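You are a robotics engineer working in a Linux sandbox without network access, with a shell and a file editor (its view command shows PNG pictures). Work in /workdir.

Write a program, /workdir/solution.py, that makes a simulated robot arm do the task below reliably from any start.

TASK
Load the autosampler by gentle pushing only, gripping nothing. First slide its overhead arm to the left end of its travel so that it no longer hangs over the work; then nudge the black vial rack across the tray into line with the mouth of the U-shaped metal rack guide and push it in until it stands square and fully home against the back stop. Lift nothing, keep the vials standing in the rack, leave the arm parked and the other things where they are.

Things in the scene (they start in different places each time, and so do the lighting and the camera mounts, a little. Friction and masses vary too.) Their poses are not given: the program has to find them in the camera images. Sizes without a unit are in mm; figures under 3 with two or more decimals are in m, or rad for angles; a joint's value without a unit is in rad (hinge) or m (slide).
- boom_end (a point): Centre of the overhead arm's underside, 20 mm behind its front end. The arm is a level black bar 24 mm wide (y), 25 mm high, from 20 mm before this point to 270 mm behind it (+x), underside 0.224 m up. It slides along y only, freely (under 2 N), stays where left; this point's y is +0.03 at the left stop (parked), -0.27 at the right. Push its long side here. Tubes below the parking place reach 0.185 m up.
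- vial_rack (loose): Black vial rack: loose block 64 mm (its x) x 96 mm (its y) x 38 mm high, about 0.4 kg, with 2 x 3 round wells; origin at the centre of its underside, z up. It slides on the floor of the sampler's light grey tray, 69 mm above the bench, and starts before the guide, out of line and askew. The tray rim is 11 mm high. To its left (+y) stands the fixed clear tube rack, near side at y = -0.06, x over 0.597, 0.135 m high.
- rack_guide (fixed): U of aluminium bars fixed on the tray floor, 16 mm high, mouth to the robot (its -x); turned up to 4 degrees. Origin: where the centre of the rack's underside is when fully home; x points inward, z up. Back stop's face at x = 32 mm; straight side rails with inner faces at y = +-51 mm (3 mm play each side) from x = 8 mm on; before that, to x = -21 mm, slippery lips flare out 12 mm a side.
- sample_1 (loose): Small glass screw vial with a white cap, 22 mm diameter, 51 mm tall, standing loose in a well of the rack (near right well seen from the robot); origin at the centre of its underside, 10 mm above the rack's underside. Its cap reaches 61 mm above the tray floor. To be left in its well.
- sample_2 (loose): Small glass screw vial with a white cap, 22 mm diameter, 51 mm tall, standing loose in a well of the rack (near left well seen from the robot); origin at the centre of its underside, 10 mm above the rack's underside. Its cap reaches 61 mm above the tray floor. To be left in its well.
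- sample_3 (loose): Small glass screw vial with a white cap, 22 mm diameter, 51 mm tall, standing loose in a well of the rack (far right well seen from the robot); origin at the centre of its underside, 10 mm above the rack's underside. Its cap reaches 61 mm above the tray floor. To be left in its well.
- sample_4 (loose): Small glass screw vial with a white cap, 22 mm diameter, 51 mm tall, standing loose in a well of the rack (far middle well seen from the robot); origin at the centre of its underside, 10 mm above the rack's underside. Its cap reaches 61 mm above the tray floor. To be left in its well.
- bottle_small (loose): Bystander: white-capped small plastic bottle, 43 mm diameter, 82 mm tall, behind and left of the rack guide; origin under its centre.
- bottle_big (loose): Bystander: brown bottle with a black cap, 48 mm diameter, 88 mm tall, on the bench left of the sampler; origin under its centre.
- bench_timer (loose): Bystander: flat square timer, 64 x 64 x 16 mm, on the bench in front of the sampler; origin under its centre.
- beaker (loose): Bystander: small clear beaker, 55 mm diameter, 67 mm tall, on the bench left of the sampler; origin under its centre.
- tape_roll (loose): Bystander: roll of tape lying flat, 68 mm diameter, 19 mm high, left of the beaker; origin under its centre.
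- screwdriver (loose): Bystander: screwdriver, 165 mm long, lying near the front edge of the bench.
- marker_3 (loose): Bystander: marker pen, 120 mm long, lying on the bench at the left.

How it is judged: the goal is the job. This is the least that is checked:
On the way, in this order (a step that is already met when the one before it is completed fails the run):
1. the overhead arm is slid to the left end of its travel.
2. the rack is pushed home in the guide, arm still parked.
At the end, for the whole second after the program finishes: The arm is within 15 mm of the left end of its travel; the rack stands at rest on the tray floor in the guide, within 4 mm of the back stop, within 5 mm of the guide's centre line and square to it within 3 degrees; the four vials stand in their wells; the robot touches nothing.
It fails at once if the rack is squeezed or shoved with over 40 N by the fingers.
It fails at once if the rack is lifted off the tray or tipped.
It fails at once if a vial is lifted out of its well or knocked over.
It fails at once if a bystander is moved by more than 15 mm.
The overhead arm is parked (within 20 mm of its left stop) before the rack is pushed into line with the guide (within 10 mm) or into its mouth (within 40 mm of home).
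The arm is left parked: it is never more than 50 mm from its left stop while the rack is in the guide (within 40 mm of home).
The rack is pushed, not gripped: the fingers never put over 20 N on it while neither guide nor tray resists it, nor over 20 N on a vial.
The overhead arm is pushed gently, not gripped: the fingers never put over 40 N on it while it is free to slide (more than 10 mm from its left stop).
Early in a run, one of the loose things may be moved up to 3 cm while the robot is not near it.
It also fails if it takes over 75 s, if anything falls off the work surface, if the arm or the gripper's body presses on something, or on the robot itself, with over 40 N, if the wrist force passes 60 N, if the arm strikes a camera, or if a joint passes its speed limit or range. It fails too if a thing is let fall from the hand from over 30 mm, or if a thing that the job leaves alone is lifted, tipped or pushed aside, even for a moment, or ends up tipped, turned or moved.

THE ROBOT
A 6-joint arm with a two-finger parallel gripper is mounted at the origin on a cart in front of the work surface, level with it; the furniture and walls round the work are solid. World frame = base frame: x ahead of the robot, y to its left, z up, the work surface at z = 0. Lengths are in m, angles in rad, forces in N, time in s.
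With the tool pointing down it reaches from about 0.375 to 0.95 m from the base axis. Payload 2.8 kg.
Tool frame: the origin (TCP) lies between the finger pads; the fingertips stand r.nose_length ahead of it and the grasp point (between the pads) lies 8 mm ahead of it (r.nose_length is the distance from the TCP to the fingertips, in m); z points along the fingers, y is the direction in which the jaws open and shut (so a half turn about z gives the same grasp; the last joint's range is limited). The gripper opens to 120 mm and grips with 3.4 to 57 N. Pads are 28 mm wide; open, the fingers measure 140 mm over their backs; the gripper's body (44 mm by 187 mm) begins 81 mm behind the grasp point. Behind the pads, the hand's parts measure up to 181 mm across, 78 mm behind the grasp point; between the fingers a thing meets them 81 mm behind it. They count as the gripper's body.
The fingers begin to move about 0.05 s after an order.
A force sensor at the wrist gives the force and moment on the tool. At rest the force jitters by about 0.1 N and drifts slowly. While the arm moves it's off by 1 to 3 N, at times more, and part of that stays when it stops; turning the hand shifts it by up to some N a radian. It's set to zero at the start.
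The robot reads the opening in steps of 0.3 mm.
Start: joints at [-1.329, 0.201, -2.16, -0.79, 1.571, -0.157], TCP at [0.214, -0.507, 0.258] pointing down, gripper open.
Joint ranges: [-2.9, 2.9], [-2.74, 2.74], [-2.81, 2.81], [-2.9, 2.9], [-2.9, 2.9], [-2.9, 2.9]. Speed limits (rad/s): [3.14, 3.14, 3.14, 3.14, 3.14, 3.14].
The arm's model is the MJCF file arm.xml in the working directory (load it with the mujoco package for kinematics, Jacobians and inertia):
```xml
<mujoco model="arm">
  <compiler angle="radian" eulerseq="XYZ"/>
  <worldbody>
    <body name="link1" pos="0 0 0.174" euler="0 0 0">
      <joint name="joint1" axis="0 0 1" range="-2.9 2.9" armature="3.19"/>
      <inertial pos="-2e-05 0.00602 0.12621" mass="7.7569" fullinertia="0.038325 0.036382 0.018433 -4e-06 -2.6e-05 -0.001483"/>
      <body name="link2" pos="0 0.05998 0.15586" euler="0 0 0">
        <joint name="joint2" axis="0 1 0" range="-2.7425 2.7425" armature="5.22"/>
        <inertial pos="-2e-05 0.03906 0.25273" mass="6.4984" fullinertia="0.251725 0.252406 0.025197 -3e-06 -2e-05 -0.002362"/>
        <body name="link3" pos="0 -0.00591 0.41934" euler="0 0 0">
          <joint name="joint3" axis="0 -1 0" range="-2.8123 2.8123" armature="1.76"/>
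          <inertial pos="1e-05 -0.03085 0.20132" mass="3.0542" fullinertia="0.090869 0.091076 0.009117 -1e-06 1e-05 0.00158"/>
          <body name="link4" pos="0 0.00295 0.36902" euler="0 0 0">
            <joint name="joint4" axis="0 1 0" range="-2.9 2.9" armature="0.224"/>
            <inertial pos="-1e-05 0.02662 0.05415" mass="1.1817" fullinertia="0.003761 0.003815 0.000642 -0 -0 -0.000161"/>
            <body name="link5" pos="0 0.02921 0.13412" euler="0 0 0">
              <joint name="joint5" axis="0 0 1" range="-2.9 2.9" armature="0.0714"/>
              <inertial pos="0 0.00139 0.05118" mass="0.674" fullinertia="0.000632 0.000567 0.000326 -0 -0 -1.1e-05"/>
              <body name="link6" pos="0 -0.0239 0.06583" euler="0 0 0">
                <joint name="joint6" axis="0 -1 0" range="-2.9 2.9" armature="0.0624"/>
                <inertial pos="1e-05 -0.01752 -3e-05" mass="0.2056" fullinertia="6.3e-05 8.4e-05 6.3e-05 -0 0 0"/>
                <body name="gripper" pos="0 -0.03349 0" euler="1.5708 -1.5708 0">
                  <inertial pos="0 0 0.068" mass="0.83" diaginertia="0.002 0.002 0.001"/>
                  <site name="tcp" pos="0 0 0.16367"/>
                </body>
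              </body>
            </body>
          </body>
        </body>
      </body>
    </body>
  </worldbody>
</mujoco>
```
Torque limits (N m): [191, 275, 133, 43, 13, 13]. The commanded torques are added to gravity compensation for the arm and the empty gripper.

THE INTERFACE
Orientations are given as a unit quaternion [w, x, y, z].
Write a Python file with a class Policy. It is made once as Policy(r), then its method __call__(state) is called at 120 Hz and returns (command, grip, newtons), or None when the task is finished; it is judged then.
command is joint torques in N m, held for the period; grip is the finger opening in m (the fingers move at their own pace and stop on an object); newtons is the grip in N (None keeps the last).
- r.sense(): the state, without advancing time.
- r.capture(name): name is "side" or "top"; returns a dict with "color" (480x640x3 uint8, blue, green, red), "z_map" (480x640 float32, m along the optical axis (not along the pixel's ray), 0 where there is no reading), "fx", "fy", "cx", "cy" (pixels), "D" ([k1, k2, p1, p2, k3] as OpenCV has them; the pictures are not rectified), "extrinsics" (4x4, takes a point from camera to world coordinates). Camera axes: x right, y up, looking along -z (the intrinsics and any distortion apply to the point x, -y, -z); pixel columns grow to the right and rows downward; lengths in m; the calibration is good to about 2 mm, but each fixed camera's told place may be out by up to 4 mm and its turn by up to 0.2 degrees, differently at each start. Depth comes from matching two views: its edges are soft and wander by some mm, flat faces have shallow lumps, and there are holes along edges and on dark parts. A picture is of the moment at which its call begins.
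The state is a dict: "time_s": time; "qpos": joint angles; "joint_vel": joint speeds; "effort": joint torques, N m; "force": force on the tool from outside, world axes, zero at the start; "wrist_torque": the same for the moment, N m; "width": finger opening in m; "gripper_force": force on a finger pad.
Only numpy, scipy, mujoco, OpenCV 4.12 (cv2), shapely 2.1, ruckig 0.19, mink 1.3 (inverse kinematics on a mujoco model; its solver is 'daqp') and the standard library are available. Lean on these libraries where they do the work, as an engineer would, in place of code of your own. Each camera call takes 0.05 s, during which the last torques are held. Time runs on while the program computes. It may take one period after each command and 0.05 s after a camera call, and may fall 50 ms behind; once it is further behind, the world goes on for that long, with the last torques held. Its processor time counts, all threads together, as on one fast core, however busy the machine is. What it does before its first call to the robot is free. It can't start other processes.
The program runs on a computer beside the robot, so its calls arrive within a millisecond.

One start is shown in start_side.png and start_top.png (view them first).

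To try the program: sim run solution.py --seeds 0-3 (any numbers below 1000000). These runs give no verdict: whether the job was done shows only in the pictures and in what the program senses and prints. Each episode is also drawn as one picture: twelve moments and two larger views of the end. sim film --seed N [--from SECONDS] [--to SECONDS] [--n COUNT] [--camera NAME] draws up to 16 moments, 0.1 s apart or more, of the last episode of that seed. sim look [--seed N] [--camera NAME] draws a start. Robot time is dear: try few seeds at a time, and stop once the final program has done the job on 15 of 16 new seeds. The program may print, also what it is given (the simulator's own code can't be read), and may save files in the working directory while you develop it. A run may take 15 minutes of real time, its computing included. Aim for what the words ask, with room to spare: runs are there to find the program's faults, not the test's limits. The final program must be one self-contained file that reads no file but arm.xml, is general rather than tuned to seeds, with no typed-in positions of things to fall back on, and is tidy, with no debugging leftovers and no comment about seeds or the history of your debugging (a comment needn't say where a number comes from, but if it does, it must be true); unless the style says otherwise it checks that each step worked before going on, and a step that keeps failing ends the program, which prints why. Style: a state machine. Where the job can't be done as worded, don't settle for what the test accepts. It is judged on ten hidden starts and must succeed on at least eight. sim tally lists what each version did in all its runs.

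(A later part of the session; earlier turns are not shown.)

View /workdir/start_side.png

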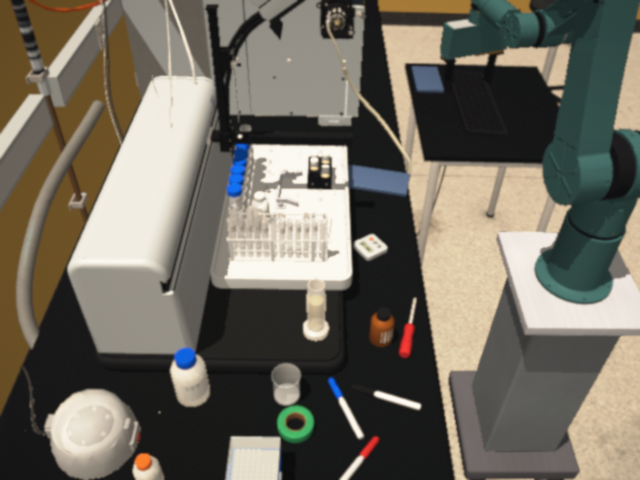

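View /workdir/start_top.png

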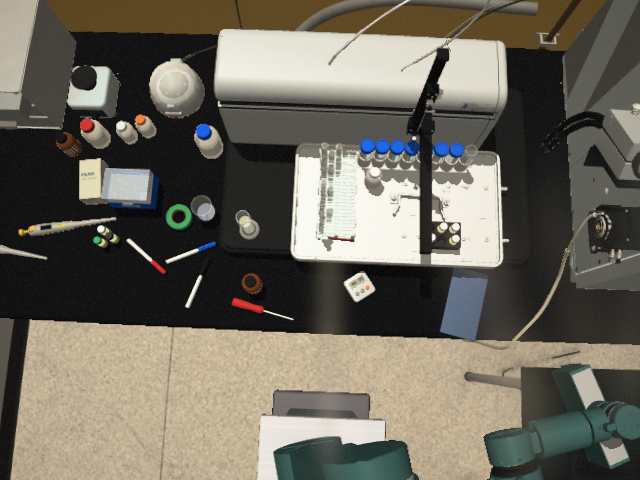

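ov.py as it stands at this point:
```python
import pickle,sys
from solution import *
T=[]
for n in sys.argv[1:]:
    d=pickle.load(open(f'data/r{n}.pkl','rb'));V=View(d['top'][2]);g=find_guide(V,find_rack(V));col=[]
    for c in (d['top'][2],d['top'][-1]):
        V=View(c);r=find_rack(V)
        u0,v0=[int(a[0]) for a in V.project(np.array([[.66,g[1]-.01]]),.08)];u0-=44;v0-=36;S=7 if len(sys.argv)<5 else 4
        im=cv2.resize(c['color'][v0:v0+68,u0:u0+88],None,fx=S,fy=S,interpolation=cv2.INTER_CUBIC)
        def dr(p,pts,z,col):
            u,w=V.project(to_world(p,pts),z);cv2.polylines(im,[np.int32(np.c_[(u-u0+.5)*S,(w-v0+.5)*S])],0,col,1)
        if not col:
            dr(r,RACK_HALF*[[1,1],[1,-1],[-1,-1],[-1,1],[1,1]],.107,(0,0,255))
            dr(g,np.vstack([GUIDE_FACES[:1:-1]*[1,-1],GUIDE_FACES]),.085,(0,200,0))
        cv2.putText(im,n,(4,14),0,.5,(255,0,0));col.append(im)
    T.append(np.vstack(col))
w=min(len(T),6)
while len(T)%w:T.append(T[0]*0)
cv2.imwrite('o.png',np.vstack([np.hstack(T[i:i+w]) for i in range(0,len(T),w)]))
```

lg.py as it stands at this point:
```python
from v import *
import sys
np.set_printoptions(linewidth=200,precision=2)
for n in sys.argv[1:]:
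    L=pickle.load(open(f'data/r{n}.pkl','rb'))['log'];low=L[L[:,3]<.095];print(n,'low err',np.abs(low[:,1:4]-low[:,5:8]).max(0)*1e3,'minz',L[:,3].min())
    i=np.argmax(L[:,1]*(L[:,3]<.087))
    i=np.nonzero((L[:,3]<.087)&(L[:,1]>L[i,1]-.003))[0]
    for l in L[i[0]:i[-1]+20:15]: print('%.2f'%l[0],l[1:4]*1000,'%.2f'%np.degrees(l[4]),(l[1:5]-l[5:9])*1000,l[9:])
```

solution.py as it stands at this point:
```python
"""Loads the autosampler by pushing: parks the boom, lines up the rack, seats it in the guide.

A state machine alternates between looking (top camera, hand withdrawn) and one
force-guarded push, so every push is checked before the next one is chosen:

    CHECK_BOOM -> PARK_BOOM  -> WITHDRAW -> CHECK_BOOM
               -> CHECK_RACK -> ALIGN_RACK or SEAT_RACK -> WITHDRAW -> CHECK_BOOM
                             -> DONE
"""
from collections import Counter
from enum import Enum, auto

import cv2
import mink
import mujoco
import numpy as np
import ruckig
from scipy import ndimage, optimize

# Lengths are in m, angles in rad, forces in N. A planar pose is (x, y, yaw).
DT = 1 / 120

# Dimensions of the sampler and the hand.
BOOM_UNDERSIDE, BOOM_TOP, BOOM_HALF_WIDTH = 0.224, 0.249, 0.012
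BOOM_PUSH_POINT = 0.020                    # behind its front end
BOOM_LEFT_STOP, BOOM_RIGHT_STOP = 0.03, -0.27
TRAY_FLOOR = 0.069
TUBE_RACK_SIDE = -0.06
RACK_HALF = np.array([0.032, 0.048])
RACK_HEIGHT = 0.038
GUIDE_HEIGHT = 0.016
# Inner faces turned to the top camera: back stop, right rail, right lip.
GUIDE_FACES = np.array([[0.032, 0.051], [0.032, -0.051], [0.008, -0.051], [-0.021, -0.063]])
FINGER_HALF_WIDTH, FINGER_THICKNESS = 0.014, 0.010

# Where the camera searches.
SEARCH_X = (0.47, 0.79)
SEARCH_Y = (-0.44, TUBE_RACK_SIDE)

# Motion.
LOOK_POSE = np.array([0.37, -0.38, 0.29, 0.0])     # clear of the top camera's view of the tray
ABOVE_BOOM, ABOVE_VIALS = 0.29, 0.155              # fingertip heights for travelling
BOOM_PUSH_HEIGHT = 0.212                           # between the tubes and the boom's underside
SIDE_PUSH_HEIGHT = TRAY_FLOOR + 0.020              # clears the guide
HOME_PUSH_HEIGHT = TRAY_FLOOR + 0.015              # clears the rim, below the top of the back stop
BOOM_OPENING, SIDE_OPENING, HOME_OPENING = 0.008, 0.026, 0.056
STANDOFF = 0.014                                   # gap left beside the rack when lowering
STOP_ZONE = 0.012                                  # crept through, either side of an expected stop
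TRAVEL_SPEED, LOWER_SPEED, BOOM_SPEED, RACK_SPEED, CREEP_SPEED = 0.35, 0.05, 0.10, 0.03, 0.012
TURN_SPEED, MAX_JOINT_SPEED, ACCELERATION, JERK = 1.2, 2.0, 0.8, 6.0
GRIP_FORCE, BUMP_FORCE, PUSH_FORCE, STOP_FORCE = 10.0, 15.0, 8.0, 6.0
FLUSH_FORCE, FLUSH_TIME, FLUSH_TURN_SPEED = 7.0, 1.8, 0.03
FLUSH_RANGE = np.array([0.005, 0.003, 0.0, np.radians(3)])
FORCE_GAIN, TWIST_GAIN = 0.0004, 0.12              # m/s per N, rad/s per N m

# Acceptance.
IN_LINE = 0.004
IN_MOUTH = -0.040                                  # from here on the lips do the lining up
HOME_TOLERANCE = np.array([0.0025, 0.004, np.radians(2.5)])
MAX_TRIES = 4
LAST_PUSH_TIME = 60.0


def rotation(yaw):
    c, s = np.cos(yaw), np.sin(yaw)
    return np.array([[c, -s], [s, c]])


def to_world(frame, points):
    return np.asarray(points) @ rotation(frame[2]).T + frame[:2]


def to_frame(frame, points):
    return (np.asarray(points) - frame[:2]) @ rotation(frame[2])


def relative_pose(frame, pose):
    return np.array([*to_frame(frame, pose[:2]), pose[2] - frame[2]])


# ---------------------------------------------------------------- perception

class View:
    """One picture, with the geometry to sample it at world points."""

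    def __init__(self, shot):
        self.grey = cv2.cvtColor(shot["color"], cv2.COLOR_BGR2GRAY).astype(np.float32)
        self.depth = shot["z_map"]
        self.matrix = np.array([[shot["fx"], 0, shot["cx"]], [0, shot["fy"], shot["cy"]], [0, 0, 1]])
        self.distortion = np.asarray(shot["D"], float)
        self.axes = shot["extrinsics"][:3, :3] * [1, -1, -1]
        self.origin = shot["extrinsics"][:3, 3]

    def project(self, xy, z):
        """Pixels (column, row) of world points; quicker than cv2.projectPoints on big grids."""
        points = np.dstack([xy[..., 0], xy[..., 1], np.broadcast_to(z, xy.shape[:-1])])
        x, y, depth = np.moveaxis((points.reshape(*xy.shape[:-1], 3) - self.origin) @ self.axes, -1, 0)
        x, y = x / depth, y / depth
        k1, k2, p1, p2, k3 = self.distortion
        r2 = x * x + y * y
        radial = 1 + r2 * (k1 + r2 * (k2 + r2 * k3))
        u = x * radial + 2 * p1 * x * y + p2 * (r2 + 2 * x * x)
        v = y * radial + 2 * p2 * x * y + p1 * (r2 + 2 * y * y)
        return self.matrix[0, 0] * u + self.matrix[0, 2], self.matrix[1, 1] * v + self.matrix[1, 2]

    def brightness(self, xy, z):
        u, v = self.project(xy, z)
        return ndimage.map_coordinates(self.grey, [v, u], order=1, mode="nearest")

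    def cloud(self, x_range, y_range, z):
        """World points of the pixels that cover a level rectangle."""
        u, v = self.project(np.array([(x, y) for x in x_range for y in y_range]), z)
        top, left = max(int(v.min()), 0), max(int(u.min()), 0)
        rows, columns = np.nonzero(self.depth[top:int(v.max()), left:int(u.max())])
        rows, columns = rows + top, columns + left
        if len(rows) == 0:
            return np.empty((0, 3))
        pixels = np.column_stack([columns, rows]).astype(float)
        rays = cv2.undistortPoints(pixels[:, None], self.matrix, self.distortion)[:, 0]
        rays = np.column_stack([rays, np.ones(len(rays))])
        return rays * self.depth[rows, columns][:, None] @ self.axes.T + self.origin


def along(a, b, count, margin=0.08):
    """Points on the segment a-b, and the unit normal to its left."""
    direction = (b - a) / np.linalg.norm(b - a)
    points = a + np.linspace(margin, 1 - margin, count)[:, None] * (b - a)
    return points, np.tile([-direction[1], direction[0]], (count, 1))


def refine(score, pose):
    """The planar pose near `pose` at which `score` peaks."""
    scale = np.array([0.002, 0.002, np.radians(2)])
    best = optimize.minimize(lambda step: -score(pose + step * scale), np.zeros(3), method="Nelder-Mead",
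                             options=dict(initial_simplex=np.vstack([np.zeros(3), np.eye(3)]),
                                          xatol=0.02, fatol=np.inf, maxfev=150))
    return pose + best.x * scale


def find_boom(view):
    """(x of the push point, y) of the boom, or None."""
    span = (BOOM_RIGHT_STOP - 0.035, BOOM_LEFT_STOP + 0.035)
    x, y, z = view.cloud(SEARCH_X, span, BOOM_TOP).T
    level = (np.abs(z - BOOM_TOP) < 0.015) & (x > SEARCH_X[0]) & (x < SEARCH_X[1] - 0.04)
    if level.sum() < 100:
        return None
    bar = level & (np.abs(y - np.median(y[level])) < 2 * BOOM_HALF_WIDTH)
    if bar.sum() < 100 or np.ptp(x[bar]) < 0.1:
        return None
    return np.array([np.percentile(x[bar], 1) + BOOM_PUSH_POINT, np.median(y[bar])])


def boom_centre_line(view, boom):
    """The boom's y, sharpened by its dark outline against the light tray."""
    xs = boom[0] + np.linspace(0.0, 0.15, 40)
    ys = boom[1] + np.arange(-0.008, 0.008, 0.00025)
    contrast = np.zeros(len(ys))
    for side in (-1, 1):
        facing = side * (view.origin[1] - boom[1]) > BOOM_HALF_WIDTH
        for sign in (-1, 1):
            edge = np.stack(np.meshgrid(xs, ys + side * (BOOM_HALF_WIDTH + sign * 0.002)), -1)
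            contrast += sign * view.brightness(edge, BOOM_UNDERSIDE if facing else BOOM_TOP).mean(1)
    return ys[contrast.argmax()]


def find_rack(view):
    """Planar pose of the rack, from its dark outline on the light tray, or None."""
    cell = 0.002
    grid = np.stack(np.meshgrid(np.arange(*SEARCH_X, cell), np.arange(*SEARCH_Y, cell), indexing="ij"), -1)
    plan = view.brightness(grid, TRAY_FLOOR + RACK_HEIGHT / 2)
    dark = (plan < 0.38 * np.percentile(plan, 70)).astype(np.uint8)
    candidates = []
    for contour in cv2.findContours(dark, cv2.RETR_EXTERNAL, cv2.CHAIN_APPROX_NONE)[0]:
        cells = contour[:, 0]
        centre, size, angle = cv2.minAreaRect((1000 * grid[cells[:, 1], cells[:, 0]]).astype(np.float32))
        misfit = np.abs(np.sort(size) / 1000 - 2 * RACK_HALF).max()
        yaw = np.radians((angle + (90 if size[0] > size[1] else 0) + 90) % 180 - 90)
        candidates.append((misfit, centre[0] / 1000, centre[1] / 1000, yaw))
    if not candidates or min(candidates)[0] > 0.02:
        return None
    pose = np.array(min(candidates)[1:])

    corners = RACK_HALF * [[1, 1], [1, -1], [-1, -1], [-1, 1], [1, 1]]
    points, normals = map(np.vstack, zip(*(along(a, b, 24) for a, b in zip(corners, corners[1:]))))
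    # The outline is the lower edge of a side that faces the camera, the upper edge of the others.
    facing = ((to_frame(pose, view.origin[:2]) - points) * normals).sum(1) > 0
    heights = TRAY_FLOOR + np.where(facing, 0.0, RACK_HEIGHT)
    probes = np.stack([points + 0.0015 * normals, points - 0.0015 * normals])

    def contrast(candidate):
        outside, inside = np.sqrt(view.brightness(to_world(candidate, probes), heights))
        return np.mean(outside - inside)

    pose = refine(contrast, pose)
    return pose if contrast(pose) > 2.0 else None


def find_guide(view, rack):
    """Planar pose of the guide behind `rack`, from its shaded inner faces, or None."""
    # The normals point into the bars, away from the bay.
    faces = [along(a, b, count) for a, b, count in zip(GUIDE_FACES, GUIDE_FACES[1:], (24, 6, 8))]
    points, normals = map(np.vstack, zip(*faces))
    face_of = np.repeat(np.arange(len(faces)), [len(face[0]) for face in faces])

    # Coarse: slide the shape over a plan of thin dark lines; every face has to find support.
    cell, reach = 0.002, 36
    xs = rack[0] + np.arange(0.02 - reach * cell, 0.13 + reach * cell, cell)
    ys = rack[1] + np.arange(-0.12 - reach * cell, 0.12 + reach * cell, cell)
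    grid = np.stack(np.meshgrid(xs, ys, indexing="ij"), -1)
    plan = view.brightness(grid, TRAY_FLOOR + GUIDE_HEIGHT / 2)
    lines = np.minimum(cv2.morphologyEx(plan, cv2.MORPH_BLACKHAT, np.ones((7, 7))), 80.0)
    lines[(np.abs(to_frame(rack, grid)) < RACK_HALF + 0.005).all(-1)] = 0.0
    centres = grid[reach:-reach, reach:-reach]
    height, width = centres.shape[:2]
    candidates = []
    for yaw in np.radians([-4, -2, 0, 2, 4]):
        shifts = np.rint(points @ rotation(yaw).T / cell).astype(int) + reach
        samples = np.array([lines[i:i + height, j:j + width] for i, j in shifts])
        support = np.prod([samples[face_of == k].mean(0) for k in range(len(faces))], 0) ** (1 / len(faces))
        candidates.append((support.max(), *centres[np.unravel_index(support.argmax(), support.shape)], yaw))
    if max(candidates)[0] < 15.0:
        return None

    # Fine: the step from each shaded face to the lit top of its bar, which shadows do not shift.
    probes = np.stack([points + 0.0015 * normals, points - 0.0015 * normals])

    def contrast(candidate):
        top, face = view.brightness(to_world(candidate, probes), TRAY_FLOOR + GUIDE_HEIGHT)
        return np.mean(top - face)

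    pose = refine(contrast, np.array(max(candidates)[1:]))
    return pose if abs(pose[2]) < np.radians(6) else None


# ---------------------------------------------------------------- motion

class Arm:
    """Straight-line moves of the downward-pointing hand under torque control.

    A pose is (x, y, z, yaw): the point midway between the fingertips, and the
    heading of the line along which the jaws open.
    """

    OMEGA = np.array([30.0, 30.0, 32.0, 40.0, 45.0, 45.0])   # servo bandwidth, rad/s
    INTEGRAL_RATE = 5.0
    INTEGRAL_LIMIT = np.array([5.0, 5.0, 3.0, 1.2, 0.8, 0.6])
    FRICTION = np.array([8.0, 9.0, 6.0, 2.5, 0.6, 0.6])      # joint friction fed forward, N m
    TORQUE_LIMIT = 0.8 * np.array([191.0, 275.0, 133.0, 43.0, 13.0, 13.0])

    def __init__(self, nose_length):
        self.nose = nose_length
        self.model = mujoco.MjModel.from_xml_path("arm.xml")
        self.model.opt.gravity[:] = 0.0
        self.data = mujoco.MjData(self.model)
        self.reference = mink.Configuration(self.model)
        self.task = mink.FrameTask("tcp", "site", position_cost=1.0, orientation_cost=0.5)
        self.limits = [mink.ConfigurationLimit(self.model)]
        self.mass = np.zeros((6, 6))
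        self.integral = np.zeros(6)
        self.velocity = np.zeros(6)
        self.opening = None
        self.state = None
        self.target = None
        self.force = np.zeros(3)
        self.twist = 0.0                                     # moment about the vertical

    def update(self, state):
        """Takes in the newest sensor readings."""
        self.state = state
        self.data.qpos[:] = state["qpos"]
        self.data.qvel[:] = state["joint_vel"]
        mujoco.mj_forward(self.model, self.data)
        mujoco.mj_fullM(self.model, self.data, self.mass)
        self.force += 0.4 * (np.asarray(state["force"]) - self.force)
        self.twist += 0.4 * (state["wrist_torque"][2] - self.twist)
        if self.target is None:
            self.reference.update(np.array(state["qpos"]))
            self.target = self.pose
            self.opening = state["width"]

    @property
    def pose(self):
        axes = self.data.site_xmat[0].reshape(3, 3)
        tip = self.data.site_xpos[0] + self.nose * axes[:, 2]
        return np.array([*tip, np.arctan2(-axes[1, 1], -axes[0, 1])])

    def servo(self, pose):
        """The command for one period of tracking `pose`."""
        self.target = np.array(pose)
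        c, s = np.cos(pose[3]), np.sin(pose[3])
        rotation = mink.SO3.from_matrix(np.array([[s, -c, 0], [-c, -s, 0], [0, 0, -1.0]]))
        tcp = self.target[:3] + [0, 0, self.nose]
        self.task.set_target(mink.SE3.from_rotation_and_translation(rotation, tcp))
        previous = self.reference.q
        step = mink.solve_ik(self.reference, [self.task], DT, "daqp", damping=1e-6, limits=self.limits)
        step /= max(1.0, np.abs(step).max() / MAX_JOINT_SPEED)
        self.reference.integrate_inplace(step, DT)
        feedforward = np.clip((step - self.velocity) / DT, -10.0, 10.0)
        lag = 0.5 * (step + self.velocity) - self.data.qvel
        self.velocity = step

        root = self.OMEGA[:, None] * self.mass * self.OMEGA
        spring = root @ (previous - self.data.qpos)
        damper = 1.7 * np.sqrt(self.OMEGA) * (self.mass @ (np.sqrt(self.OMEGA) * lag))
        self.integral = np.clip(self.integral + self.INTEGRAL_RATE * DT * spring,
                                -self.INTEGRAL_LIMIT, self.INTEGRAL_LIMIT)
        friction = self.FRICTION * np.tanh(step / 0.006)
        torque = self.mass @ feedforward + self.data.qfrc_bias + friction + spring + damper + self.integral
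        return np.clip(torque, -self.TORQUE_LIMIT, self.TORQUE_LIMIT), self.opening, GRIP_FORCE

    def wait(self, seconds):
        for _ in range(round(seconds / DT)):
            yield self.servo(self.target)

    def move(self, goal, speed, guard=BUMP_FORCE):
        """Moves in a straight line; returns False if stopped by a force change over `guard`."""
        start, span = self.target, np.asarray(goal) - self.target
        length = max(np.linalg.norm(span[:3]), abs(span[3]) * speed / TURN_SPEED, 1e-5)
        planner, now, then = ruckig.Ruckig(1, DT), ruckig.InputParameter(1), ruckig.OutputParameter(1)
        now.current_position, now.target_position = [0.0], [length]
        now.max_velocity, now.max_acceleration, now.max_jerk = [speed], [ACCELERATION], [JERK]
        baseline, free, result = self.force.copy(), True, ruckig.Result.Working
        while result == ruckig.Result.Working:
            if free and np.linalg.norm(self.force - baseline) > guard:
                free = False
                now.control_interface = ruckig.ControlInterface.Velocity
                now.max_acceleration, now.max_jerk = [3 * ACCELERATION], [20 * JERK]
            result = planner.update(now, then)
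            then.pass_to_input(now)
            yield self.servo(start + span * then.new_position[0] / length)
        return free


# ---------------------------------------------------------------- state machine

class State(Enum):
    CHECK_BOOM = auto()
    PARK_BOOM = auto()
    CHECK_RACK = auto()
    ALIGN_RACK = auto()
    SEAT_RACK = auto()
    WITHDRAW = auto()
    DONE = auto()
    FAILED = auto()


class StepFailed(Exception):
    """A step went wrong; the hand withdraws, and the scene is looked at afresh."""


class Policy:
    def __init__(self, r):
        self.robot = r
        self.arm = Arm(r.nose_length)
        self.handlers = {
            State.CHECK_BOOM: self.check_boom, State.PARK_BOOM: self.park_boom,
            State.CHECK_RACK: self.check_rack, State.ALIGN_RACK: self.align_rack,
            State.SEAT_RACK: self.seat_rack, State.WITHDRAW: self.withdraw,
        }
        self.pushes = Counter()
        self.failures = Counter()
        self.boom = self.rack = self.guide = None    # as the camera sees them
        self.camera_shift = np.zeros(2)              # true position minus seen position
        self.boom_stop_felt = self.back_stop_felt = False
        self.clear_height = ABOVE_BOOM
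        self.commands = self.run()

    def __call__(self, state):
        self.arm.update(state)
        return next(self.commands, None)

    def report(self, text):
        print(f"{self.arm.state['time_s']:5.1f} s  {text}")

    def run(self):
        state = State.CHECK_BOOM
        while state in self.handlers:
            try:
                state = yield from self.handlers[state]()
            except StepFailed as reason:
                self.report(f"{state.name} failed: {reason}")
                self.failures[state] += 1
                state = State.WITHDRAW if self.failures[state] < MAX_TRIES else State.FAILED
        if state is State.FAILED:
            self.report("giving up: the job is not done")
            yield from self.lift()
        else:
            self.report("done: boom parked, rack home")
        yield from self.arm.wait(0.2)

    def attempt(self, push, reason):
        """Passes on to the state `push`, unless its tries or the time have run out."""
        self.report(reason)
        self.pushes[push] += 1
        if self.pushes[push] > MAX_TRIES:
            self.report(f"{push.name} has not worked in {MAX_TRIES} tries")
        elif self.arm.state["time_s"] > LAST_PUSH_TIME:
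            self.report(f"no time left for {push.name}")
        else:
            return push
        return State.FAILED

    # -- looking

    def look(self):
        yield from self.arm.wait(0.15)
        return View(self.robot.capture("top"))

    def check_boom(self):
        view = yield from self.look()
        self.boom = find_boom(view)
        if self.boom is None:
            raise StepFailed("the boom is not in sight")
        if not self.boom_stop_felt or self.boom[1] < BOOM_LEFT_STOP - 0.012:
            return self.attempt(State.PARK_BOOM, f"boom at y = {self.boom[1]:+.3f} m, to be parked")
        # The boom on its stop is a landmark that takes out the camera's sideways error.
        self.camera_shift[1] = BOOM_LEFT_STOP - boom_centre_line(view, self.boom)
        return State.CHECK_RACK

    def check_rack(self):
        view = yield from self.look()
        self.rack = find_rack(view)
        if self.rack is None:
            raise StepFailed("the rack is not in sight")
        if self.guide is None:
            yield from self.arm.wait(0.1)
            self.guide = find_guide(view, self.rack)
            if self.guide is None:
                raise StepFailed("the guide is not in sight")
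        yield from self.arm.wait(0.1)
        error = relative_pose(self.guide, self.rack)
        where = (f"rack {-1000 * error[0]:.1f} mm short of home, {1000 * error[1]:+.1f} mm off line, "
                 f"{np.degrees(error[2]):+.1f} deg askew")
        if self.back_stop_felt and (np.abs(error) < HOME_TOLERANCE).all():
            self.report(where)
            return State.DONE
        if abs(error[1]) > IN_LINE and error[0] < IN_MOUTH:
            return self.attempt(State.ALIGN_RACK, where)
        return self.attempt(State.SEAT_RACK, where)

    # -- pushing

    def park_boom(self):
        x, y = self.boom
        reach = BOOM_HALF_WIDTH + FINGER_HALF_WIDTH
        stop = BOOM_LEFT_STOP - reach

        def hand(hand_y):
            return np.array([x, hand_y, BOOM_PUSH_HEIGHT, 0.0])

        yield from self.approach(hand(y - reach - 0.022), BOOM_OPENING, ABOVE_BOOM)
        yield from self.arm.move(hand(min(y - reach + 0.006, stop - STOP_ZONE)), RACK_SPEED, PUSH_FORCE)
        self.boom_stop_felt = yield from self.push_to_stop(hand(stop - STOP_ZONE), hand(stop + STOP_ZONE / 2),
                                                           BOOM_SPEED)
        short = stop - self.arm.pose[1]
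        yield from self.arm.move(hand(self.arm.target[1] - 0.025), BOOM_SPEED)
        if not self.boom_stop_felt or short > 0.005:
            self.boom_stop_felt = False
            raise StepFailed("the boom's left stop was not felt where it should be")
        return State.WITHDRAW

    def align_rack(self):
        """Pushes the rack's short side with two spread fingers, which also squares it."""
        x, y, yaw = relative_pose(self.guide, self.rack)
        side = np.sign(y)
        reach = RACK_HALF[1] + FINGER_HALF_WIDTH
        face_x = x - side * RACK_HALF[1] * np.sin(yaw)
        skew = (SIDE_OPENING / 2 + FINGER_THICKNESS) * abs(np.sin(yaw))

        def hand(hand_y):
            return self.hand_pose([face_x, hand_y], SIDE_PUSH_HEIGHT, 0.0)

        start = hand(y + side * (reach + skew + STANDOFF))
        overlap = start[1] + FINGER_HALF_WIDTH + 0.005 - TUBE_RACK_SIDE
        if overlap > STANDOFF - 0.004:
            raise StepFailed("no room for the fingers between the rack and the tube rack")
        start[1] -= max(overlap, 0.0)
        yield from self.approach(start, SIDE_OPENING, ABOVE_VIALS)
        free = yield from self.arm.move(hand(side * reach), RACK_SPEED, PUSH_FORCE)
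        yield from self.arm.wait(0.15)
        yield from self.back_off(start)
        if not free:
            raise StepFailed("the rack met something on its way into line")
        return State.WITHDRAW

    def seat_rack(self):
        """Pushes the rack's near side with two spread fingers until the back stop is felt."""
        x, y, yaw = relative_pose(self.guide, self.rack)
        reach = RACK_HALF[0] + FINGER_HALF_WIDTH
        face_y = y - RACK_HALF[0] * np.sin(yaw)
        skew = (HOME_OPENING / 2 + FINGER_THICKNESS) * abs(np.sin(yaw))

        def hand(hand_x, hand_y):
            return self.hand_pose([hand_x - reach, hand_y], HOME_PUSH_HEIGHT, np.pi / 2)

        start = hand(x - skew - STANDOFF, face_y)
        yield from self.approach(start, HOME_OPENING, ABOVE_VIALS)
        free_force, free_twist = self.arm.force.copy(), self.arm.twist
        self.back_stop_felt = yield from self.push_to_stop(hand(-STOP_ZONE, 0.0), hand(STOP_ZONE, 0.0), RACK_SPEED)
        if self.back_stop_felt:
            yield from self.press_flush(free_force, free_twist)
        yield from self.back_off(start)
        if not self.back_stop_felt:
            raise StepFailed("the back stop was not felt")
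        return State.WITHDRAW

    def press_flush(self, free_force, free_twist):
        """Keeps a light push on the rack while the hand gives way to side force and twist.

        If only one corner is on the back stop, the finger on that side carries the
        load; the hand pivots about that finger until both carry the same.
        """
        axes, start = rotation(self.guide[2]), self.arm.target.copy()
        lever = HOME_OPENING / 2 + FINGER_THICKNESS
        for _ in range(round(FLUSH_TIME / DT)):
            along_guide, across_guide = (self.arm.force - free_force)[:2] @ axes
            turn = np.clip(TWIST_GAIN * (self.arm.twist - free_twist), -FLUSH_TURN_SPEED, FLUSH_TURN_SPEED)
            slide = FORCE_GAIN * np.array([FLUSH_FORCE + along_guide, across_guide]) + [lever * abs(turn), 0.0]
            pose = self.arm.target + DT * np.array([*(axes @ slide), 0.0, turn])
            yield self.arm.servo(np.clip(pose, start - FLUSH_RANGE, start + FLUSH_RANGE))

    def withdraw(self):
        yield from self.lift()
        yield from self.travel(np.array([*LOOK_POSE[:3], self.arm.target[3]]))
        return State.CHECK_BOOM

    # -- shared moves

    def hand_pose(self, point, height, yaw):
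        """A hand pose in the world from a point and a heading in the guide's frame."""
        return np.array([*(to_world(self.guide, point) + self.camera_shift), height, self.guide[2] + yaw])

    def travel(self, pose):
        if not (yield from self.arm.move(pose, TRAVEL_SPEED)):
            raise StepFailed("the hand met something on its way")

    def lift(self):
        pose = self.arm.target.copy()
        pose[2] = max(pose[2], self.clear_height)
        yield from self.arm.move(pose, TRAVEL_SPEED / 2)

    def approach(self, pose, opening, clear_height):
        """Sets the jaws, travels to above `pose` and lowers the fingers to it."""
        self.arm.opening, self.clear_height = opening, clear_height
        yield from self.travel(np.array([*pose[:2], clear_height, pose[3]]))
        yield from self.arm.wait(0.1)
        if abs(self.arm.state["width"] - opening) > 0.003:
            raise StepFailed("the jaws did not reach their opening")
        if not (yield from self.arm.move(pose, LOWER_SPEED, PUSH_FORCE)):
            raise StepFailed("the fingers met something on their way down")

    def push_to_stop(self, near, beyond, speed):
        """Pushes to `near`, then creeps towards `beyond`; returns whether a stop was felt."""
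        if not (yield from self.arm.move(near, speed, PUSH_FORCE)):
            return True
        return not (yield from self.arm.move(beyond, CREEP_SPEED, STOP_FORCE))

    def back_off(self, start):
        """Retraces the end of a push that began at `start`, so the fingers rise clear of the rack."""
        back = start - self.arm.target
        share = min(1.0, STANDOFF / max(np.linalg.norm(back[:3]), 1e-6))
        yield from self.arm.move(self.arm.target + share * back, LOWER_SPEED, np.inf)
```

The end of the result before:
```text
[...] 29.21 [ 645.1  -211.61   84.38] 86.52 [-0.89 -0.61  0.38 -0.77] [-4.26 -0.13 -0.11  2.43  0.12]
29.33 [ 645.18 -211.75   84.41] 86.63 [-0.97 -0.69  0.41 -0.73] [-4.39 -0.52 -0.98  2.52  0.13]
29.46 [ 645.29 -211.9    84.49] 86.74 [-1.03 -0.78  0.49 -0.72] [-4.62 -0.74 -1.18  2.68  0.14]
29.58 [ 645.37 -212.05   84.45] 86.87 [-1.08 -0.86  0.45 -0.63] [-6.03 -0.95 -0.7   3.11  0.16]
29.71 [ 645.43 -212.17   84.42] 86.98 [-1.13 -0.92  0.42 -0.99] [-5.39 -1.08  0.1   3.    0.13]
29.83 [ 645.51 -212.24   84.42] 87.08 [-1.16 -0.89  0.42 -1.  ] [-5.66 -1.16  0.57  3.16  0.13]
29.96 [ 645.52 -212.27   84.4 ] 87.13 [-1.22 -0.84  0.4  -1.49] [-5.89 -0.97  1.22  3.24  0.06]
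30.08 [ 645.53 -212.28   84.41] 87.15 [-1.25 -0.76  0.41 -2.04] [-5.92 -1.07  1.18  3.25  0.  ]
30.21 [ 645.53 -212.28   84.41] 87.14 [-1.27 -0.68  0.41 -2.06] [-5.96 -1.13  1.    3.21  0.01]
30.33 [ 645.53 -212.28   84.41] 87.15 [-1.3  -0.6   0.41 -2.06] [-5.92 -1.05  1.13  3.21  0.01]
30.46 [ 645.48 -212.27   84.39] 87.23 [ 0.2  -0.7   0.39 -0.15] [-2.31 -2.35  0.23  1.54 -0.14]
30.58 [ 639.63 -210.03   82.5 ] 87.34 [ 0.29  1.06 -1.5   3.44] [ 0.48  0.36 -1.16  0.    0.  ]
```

```bash
cd /workdir; python - <<'E'
s=open('solution.py').read()
def R(a,b):
    global s
    assert s.count(a)==1,a
    s=s.replace(a,b)
R("cv2.RETR_EXTERNAL","cv2.RETR_LIST")
R('''    def contrast(candidate):
        outside, inside = np.sqrt(view.brightness(to_world(candidate, probes), heights))
        return np.mean(outside - inside)

    pose = refine(contrast, pose)
''','''    def contrast(candidate, shifts=0.0):
        light = np.sqrt(view.brightness(to_world(candidate, probes) + shifts, heights))
        return np.mean(light[..., 0, :] - light[..., 1, :], axis=-1)

    # Caps and the guide's dark faces distort the blob, so search round it before refining.
    steps = np.arange(-4, 5) * 0.0025
    shifts = np.array([(x, y) for x in steps for y in steps])
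    turns = np.radians(np.arange(-9, 10, 3))
    scores = np.array([contrast(pose + [0, 0, turn], shifts[:, None, None]) for turn in turns])
    turn, shift = np.unravel_index(scores.argmax(), scores.shape)
    pose = refine(contrast, pose + [*shifts[shift], turns[turn]])
''')
R('''        points = np.dstack([xy[..., 0], xy[..., 1], np.broadcast_to(z, xy.shape[:-1])])
        x, y, depth = np.moveaxis((points.reshape(*xy.shape[:-1], 3) - self.origin) @ self.axes, -1, 0)
''','''        points = np.stack(np.broadcast_arrays(xy[..., 0], xy[..., 1], z), -1)
        x, y, depth = np.moveaxis((points - self.origin) @ self.axes, -1, 0)
''')
R("; quicker than cv2.projectPoints on big grids","")
R("FLUSH_FORCE, FLUSH_TIME, FLUSH_TURN_SPEED = 7.0, 1.8, 0.03","FLUSH_FORCE, FLUSH_TIME, FLUSH_TURN_SPEED = 7.0, 4.0, 0.03")
R("MAX_TRIES = 4","BALANCED_TWIST = 0.035                             # N m\nMAX_TRIES = 4")
R("LAST_PUSH_TIME = 60.0","LAST_PUSH_TIME = 57.0")
R('''        self.boom_stop_felt = self.back_stop_felt = False
''','''        self.boom_stop_felt = False
        self.flush_yaw = None                        # heading of the back stop, found by touch
''')
R('''        error = relative_pose(self.guide, self.rack)
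        where''','''        error = relative_pose(self.guide, self.rack)
        if self.flush_yaw is not None:
            error[2] = self.rack[2] - self.flush_yaw
        where''')
R('''f"rack {-1000 * error[0]:.1f} mm short of home,''','''f"rack {1000 * error[0]:+.1f} mm from home,''')
R("if self.back_stop_felt and (np.abs","if self.flush_yaw is not None and (np.abs")
R('''        if abs(error[1]) > IN_LINE''','''        self.flush_yaw = None
        if abs(error[1]) > IN_LINE''')
R('''        self.back_stop_felt = yield from self.push_to_stop(hand(-STOP_ZONE, 0.0), hand(STOP_ZONE, 0.0), RACK_SPEED)
        if self.back_stop_felt:
            yield from self.press_flush(free_force, free_twist)
        yield from self.back_off(start)
        if not self.back_stop_felt:
            raise StepFailed("the back stop was not felt")
''','''        if (yield from self.push_to_stop(hand(-STOP_ZONE, 0.0), hand(STOP_ZONE, 0.0), RACK_SPEED)):
            if (yield from self.press_flush(free_force, free_twist)):
                self.flush_yaw = self.arm.pose[3] - np.pi / 2
        yield from self.back_off(start)
        if self.flush_yaw is None:
            raise StepFailed("the rack was not felt to lie flush on the back stop")
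''')
R('''until both carry the same.
''','''until both carry the same. Returns
        whether they came to do so.
''')
R('''        for _ in range(round(FLUSH_TIME / DT)):
''','''        balanced_for = 0.0
        for _ in range(round(FLUSH_TIME / DT)):
''')
R('''            turn = np.clip(TWIST_GAIN * (self.arm.twist - free_twist), -FLUSH''','''            twist = self.arm.twist - free_twist
            balanced = abs(twist) < BALANCED_TWIST and -along_guide > FLUSH_FORCE / 2
            balanced_for = balanced_for + DT if balanced else 0.0
            if balanced_for > 0.3:
                return True
            turn = np.clip(TWIST_GAIN * twist, -FLUSH''')
R('''start + FLUSH_RANGE))
''','''start + FLUSH_RANGE))
        return False
''')
R("yield from self.arm.move(pose, TRAVEL_SPEED / 2)","yield from self.arm.move(pose, TRAVEL_SPEED / 2, np.inf)")
# tidy: keep the flush routine with the shared moves
i=s.index("    def press_flush");j=s.index("    def withdraw");blk=s[i:j];s=s[:i]+s[j:]
R("    def back_off",blk+"    def back_off")
R('''        root = self.OMEGA[:, None] * self.mass * self.OMEGA
        spring = root @ (previous - self.data.qpos)
''','''        spring = self.OMEGA * (self.mass @ (self.OMEGA * (previous - self.data.qpos)))
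''')
open('solution.py','w').write(s)
E
cat > mg.py <<'E'
import pickle,glob,time,numpy as np
src=open('solution.py').read()
src=src.replace("    if max(candidates)[0] < 15.0:","    far=np.linalg.norm(centres-np.array(max(candidates)[1:3]),axis=-1)>.012; D['sup']=(max(candidates)[0],support[far].max())\n    if max(candidates)[0] < 15.0:")
src=src.replace("    return pose if contrast(pose) > 2.0","    D.setdefault('c',[]).append(contrast(pose));D.setdefault('mis',[]).append(min(candidates)[0])\n    return pose if contrast(pose) > 2.0")
D={};exec(src);np.set_printoptions(precision=3,suppress=True,linewidth=200)
for f in sorted(glob.glob('data/r*.pkl')):
    D.clear();d=pickle.load(open(f,'rb'))['top'];t=time.process_time();r=[find_rack(View(c)) for c in d[2::2]];t=(time.process_time()-t)/len(r);g=find_guide(View(d[2]),r[0])
    print(f[6:12],np.array(D['sup']),np.array(D['c']),np.array(D['mis']),relative_pose(g,r[-1])*[1e3,1e3,57.3],'%.3f'%t)
E
python mg.py; cat solution.py dev_tail.py > dev.py; sim run dev.py --seeds 5-8 | tee out.txt
```

```text
0baba6 [75.897 30.607] [5.188 5.53  5.371] [0.007 0.006 0.013] [ 0.765 -0.429  1.446] 0.021
6d063a [75.838 30.338] [5.207 5.531 5.381] [0.007 0.006 0.013] [ 0.895 -0.566  1.244] 0.018
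77dfee [78.534 25.456] [5.528 5.555 5.199] [0.006 0.004 0.008] [ 0.545 -0.997 -0.143] 0.018
95b286 [79.629 20.609] [5.597 5.402 4.883] [0.006 0.005 0.008] [ 0.103 -0.322  2.476] 0.017
a0a8de [80.   23.92] [4.423 4.663 4.118] [0.004 0.004 0.01 ] [ 0.452 -0.902  1.185] 0.018
da608c [77.883 24.075] [5.625 6.174 5.502] [0.006 0.005 0.008] [ 0.753 -0.354  0.768] 0.018
seed 5: ran (34.97 s)
  peaks (forces smoothed over 0.04 s; joint_speed as a share of its limit): {'wrist_N': 8.1, 'joint_speed': 0.43}
  printed:
      0.1 s  boom at y = -0.200 m, to be parked
     12.2 s  rack -71.7 mm from home, -84.0 mm off line, -5.7 deg askew
     21.9 s  rack -76.2 mm from home, -0.2 mm off line, -0.8 deg askew
     33.5 s  rack +2.1 mm from home, +0.3 mm off line, -0.6 deg askew
     33.5 s  done: boom parked, rack home
    file baac78 shift [0.         0.00015991] guide [ 0.68855625 -0.19262935 -0.02256024]
seed 6: ran (33.08 s)
  peaks (forces smoothed over 0.04 s; joint_speed as a share of its limit): {'wrist_N': 7.12, 'joint_speed': 0.43}
  printed:
      0.1 s  boom at y = -0.211 m, to be parked
     12.3 s  rack -67.0 mm from home, -22.5 mm off line, -0.5 deg askew
     19.9 s  rack -67.6 mm from home, -0.5 mm off line, +1.3 deg askew
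     31.6 s  rack -0.1 mm from home, +0.7 mm off line, +0.6 deg askew
     31.6 s  done: boom parked, rack home
    file 8fff04 shift [0.         0.00108584] guide [ 0.69183778 -0.22828306 -0.02874141]
seed 7: ran (31.93 s)
  peaks (forces smoothed over 0.04 s; joint_speed as a share of its limit): {'wrist_N': 8.14, 'joint_speed': 0.43}
  printed:
      0.1 s  boom at y = -0.104 m, to be parked
     11.4 s  rack -70.2 mm from home, -34.8 mm off line, +6.7 deg askew
     19.6 s  rack -65.3 mm from home, +0.3 mm off line, +0.5 deg askew
     30.4 s  rack +0.1 mm from home, -0.4 mm off line, +1.2 deg askew
     30.4 s  done: boom parked, rack home
    file 83cf07 shift [ 0.         -0.00115826] guide [ 0.69232821 -0.1863438  -0.0353804 ]
seed 8: ran (34.43 s)
  peaks (forces smoothed over 0.04 s; joint_speed as a share of its limit): {'wrist_N': 9.06, 'joint_speed': 0.43}
  printed:
      0.1 s  boom at y = -0.105 m, to be parked
     11.4 s  rack -68.9 mm from home, -92.5 mm off line, -3.3 deg askew
     21.5 s  rack -71.8 mm from home, -0.6 mm off line, +0.4 deg askew
     32.9 s  rack +0.9 mm from home, -0.3 mm off line, +0.7 deg askew
     32.9 s  done: boom parked, rack home
    file e4ae5d shift [0.         0.00090427] guide [ 0.68695906 -0.18203692  0.02898562]
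seed 5 drawn, picture: /workdir/pics/film_23_5.png
seed 6 drawn, picture: /workdir/pics/film_23_6.png
seed 7 drawn, picture: /workdir/pics/film_23_7.png
seed 8 drawn, picture: /workdir/pics/film_23_8.png
4 run
```

```bash
cd /workdir; python ov.py baac78 e4ae5d 83cf07; python mg.py; python lg.py baac78 | head -30
```

View /workdir/o.png

```text
0baba6 [75.897 30.607] [5.188 5.53  5.371] [0.007 0.006 0.013] [ 0.765 -0.429  1.446] 0.033
6d063a [75.838 30.338] [5.207 5.531 5.381] [0.007 0.006 0.013] [ 0.895 -0.566  1.244] 0.030
77dfee [78.534 25.456] [5.528 5.555 5.199] [0.006 0.004 0.008] [ 0.545 -0.997 -0.143] 0.020
83cf07 [79.995 17.311] [5.308 5.456 5.191] [0.007 0.006 0.01 ] [ 0.136 -0.393  1.372] 0.017
8fff04 [77.015 20.175] [3.889 3.714 3.153] [0.004 0.004 0.006] [-0.128  0.656  1.398] 0.017
95b286 [79.629 20.609] [5.597 5.402 4.883] [0.006 0.005 0.008] [ 0.103 -0.322  2.476] 0.016
a0a8de [80.   23.92] [4.423 4.663 4.118] [0.004 0.004 0.01 ] [ 0.452 -0.902  1.185] 0.017
baac78 [79.975 20.813] [5.171 5.505 4.621] [0.007 0.005 0.006] [ 2.111  0.293 -0.736] 0.018
da608c [77.883 24.075] [5.625 6.174 5.502] [0.006 0.005 0.008] [ 0.753 -0.354  0.768] 0.019
e4ae5d [75.374 21.053] [5.399 5.396 5.044] [0.006 0.005 0.007] [ 0.856 -0.33   1.049] 0.017
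baac78 low err [1.59 1.69 2.89] minz 0.08309795796417571
29.24 [ 641.78 -191.57   84.3 ] 88.71 [-0.16 -0.09  0.3   0.  ] [-1.58 -0.09  0.7   0.55  0.02]
29.37 [ 643.27 -191.61   84.3 ] 88.71 [-0.16 -0.09  0.3   0.03] [-1.74 -0.33  0.68  0.55  0.03]
29.49 [ 644.63 -191.66   84.26] 88.68 [-0.3  -0.11  0.26 -0.51] [-4.98  0.68  3.38  2.23 -0.06]
29.62 [ 644.68 -191.67   84.21] 88.60 [-0.51 -0.17  0.21 -0.85] [-6.88  1.11  4.7   3.13 -0.04]
29.74 [ 644.69 -191.68   84.22] 88.59 [-0.55 -0.25  0.22 -0.08] [-6.96  1.13  4.68  3.15 -0.04]
29.87 [ 644.69 -191.67   84.21] 88.58 [-0.59 -0.32  0.21  0.5 ] [-6.78  1.04  4.25  3.09 -0.02]
29.99 [ 644.7  -191.67   84.21] 88.57 [-0.6  -0.39  0.21  0.48] [-6.66  1.08  4.59  3.08  0.01]
30.12 [ 644.69 -191.67   84.2 ] 88.57 [-0.63 -0.45  0.2   0.51] [-6.35  0.99  4.2   3.08  0.02]
30.24 [ 644.68 -191.65   84.2 ] 88.57 [-0.07 -0.47  0.2   0.5 ] [-5.96  0.5   3.86  2.87  0.02]
30.37 [ 640.39 -189.96   83.1 ] 88.53 [ 0.91  1.11 -0.9  -0.37] [-0.83  0.94 -0.76  0.    0.02]
30.49 [ 634.31 -190.79   84.02] 88.40 [ 0.93  0.15  0.02 -2.82] [-0.41 -0.94  0.07  0.    0.02]
```

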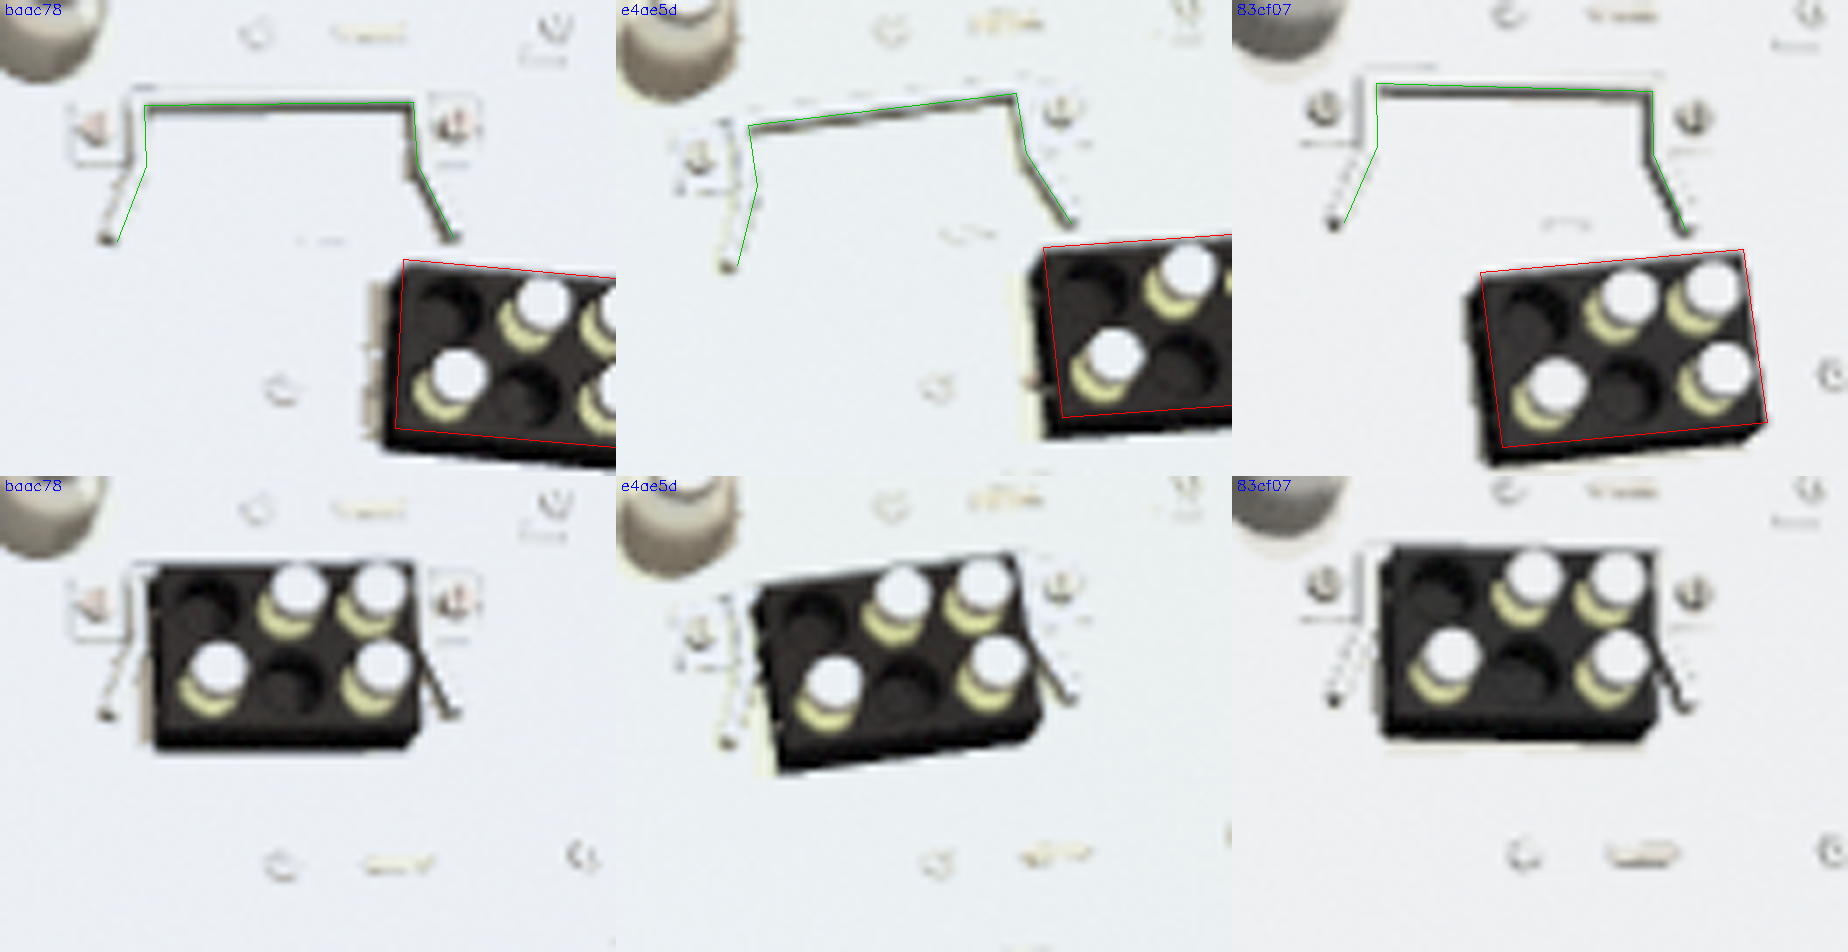

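```bash
cd /workdir; python - <<'E'
s=open('solution.py').read()
def R(a,b):
    global s
    assert s.count(a)==1,a
    s=s.replace(a,b)
R('''    xs = rack[0] + np.arange(0.02 - reach * cell, 0.13 + reach * cell, cell)
    ys = rack[1] + np.arange(-0.12 - reach * cell, 0.12 + reach * cell, cell)
''','''    xs = np.arange(rack[0] - reach * cell, SEARCH_X[1] + 0.02, cell)
    ys = np.arange(*SEARCH_Y, cell)
''')
R("< 15.0:","< 25.0:")
R("contrast(pose) > 2.0","contrast(pose) > 1.5")
R('''HOME_TOLERANCE = np.array([0.0025, 0.004, np.radians(2.5)])
''','''HOME_LOW = np.array([-0.0025, -0.004, -np.radians(2.5)])
HOME_HIGH = np.array([0.005, 0.004, np.radians(2.5)])      # beyond the back stop is camera error only
''')
R("(np.abs(error) < HOME_TOLERANCE).all()","(HOME_LOW < error).all() and (error < HOME_HIGH).all()")
open('solution.py','w').write(s)
E
sed -i 's/< 15.0/< 25.0/g; s/> 2.0/> 1.5/g' mg.py; python mg.py
cat solution.py dev_tail.py > inj1.py; cat >> inj1.py <<'E'
_f=find_rack; _n=[0]
def find_rack(v):
    _n[0]+=1; p=_f(v)
    return p+[0,0.026,0] if _n[0]==1 else p
E
cat solution.py dev_tail.py > inj2.py; cat >> inj2.py <<'E'
_h=_P.hand_pose
def hp(s,point,height,yaw):
    return _h(s,np.array(point)+[0.006,0],height,yaw+np.radians(1.5))
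_P.hand_pose=hp
_f=find_rack; _n=[0]
def find_rack(v):
    _n[0]+=1; p=_f(v)
    return p+[0,-0.009,0] if _n[0]==1 else p
IN_LINE=0.013
E
sim run inj1.py --seeds 4; sim run inj2.py --seeds 0
```

```text
0baba6 [74.642 33.863] [5.188 5.53  5.371] [0.007 0.006 0.013] [ 0.755 -0.487  1.418] 0.020
6d063a [74.432 33.713] [5.207 5.531 5.381] [0.007 0.006 0.013] [ 0.805 -0.603  1.108] 0.018
77dfee [78.534 30.26 ] [5.528 5.555 5.199] [0.006 0.004 0.008] [ 0.541 -0.991 -0.135] 0.019
83cf07 [79.992 30.991] [5.308 5.456 5.191] [0.007 0.006 0.01 ] [ 0.137 -0.367  1.342] 0.019
8fff04 [79.101 19.898] [3.889 3.714 3.153] [0.004 0.004 0.006] [-0.11   0.648  1.396] 0.019
95b286 [78.759 23.399] [5.597 5.402 4.883] [0.006 0.005 0.008] [ 0.104 -0.32   2.423] 0.019
a0a8de [80.    23.975] [4.423 4.663 4.118] [0.004 0.004 0.01 ] [ 0.43  -0.899  1.21 ] 0.018
baac78 [79.877 19.419] [5.171 5.505 4.621] [0.007 0.005 0.006] [ 2.124  0.288 -0.697] 0.018
da608c [77.606 27.003] [5.625 6.174 5.502] [0.006 0.005 0.008] [ 0.745 -0.353  0.767] 0.018
e4ae5d [75.786 20.441] [5.399 5.396 5.044] [0.006 0.005 0.007] [ 0.849 -0.362  0.974] 0.017
seed 4: ran (39.75 s)
  peaks (forces smoothed over 0.04 s; joint_speed as a share of its limit): {'wrist_N': 17.63, 'joint_speed': 0.43}
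  printed:
      0.1 s  boom at y = -0.172 m, to be parked
     11.9 s  rack -68.9 mm from home, -41.1 mm off line, -0.2 deg askew
     14.1 s  ALIGN_RACK failed: the fingers met something on their way down
     16.5 s  rack -67.1 mm from home, -67.0 mm off line, -0.2 deg askew
     25.6 s  rack -68.0 mm from home, -0.0 mm off line, -1.7 deg askew
     38.2 s  rack +0.2 mm from home, -0.7 mm off line, +1.1 deg askew
     38.2 s  done: boom parked, rack home
    file 09e972 shift [ 0.        -0.0003615] guide [ 0.68600534 -0.21329131 -0.07040803]
seed 4 drawn, picture: /workdir/pics/film_24_4.png
1 run
seed 0: ran (57.66 s)
  peaks (forces smoothed over 0.04 s; joint_speed as a share of its limit): {'wrist_N': 13.39, 'joint_speed': 0.43}
  printed:
      0.1 s  boom at y = -0.190 m, to be parked
     12.1 s  rack -68.6 mm from home, +2.7 mm off line, +6.4 deg askew
     24.2 s  rack -25.3 mm from home, +3.9 mm off line, +0.9 deg askew
     32.1 s  SEAT_RACK failed: the rack was not felt to lie flush on the back stop
     34.8 s  rack -23.5 mm from home, +2.1 mm off line, +5.2 deg askew
     42.8 s  SEAT_RACK failed: the rack was not felt to lie flush on the back stop
     45.5 s  rack -22.3 mm from home, +1.0 mm off line, +4.0 deg askew
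     53.4 s  SEAT_RACK failed: the rack was not felt to lie flush on the back stop
     56.1 s  rack -21.3 mm from home, +0.4 mm off line, +6.1 deg askew
     56.1 s  SEAT_RACK has not worked in 4 tries
     56.1 s  giving up: the job is not done
    file fbfc80 shift [0.         0.00023508] guide [ 0.69209475 -0.23148757 -0.05746807]
seed 0 drawn, picture: /workdir/pics/film_25_0.png
1 run
```

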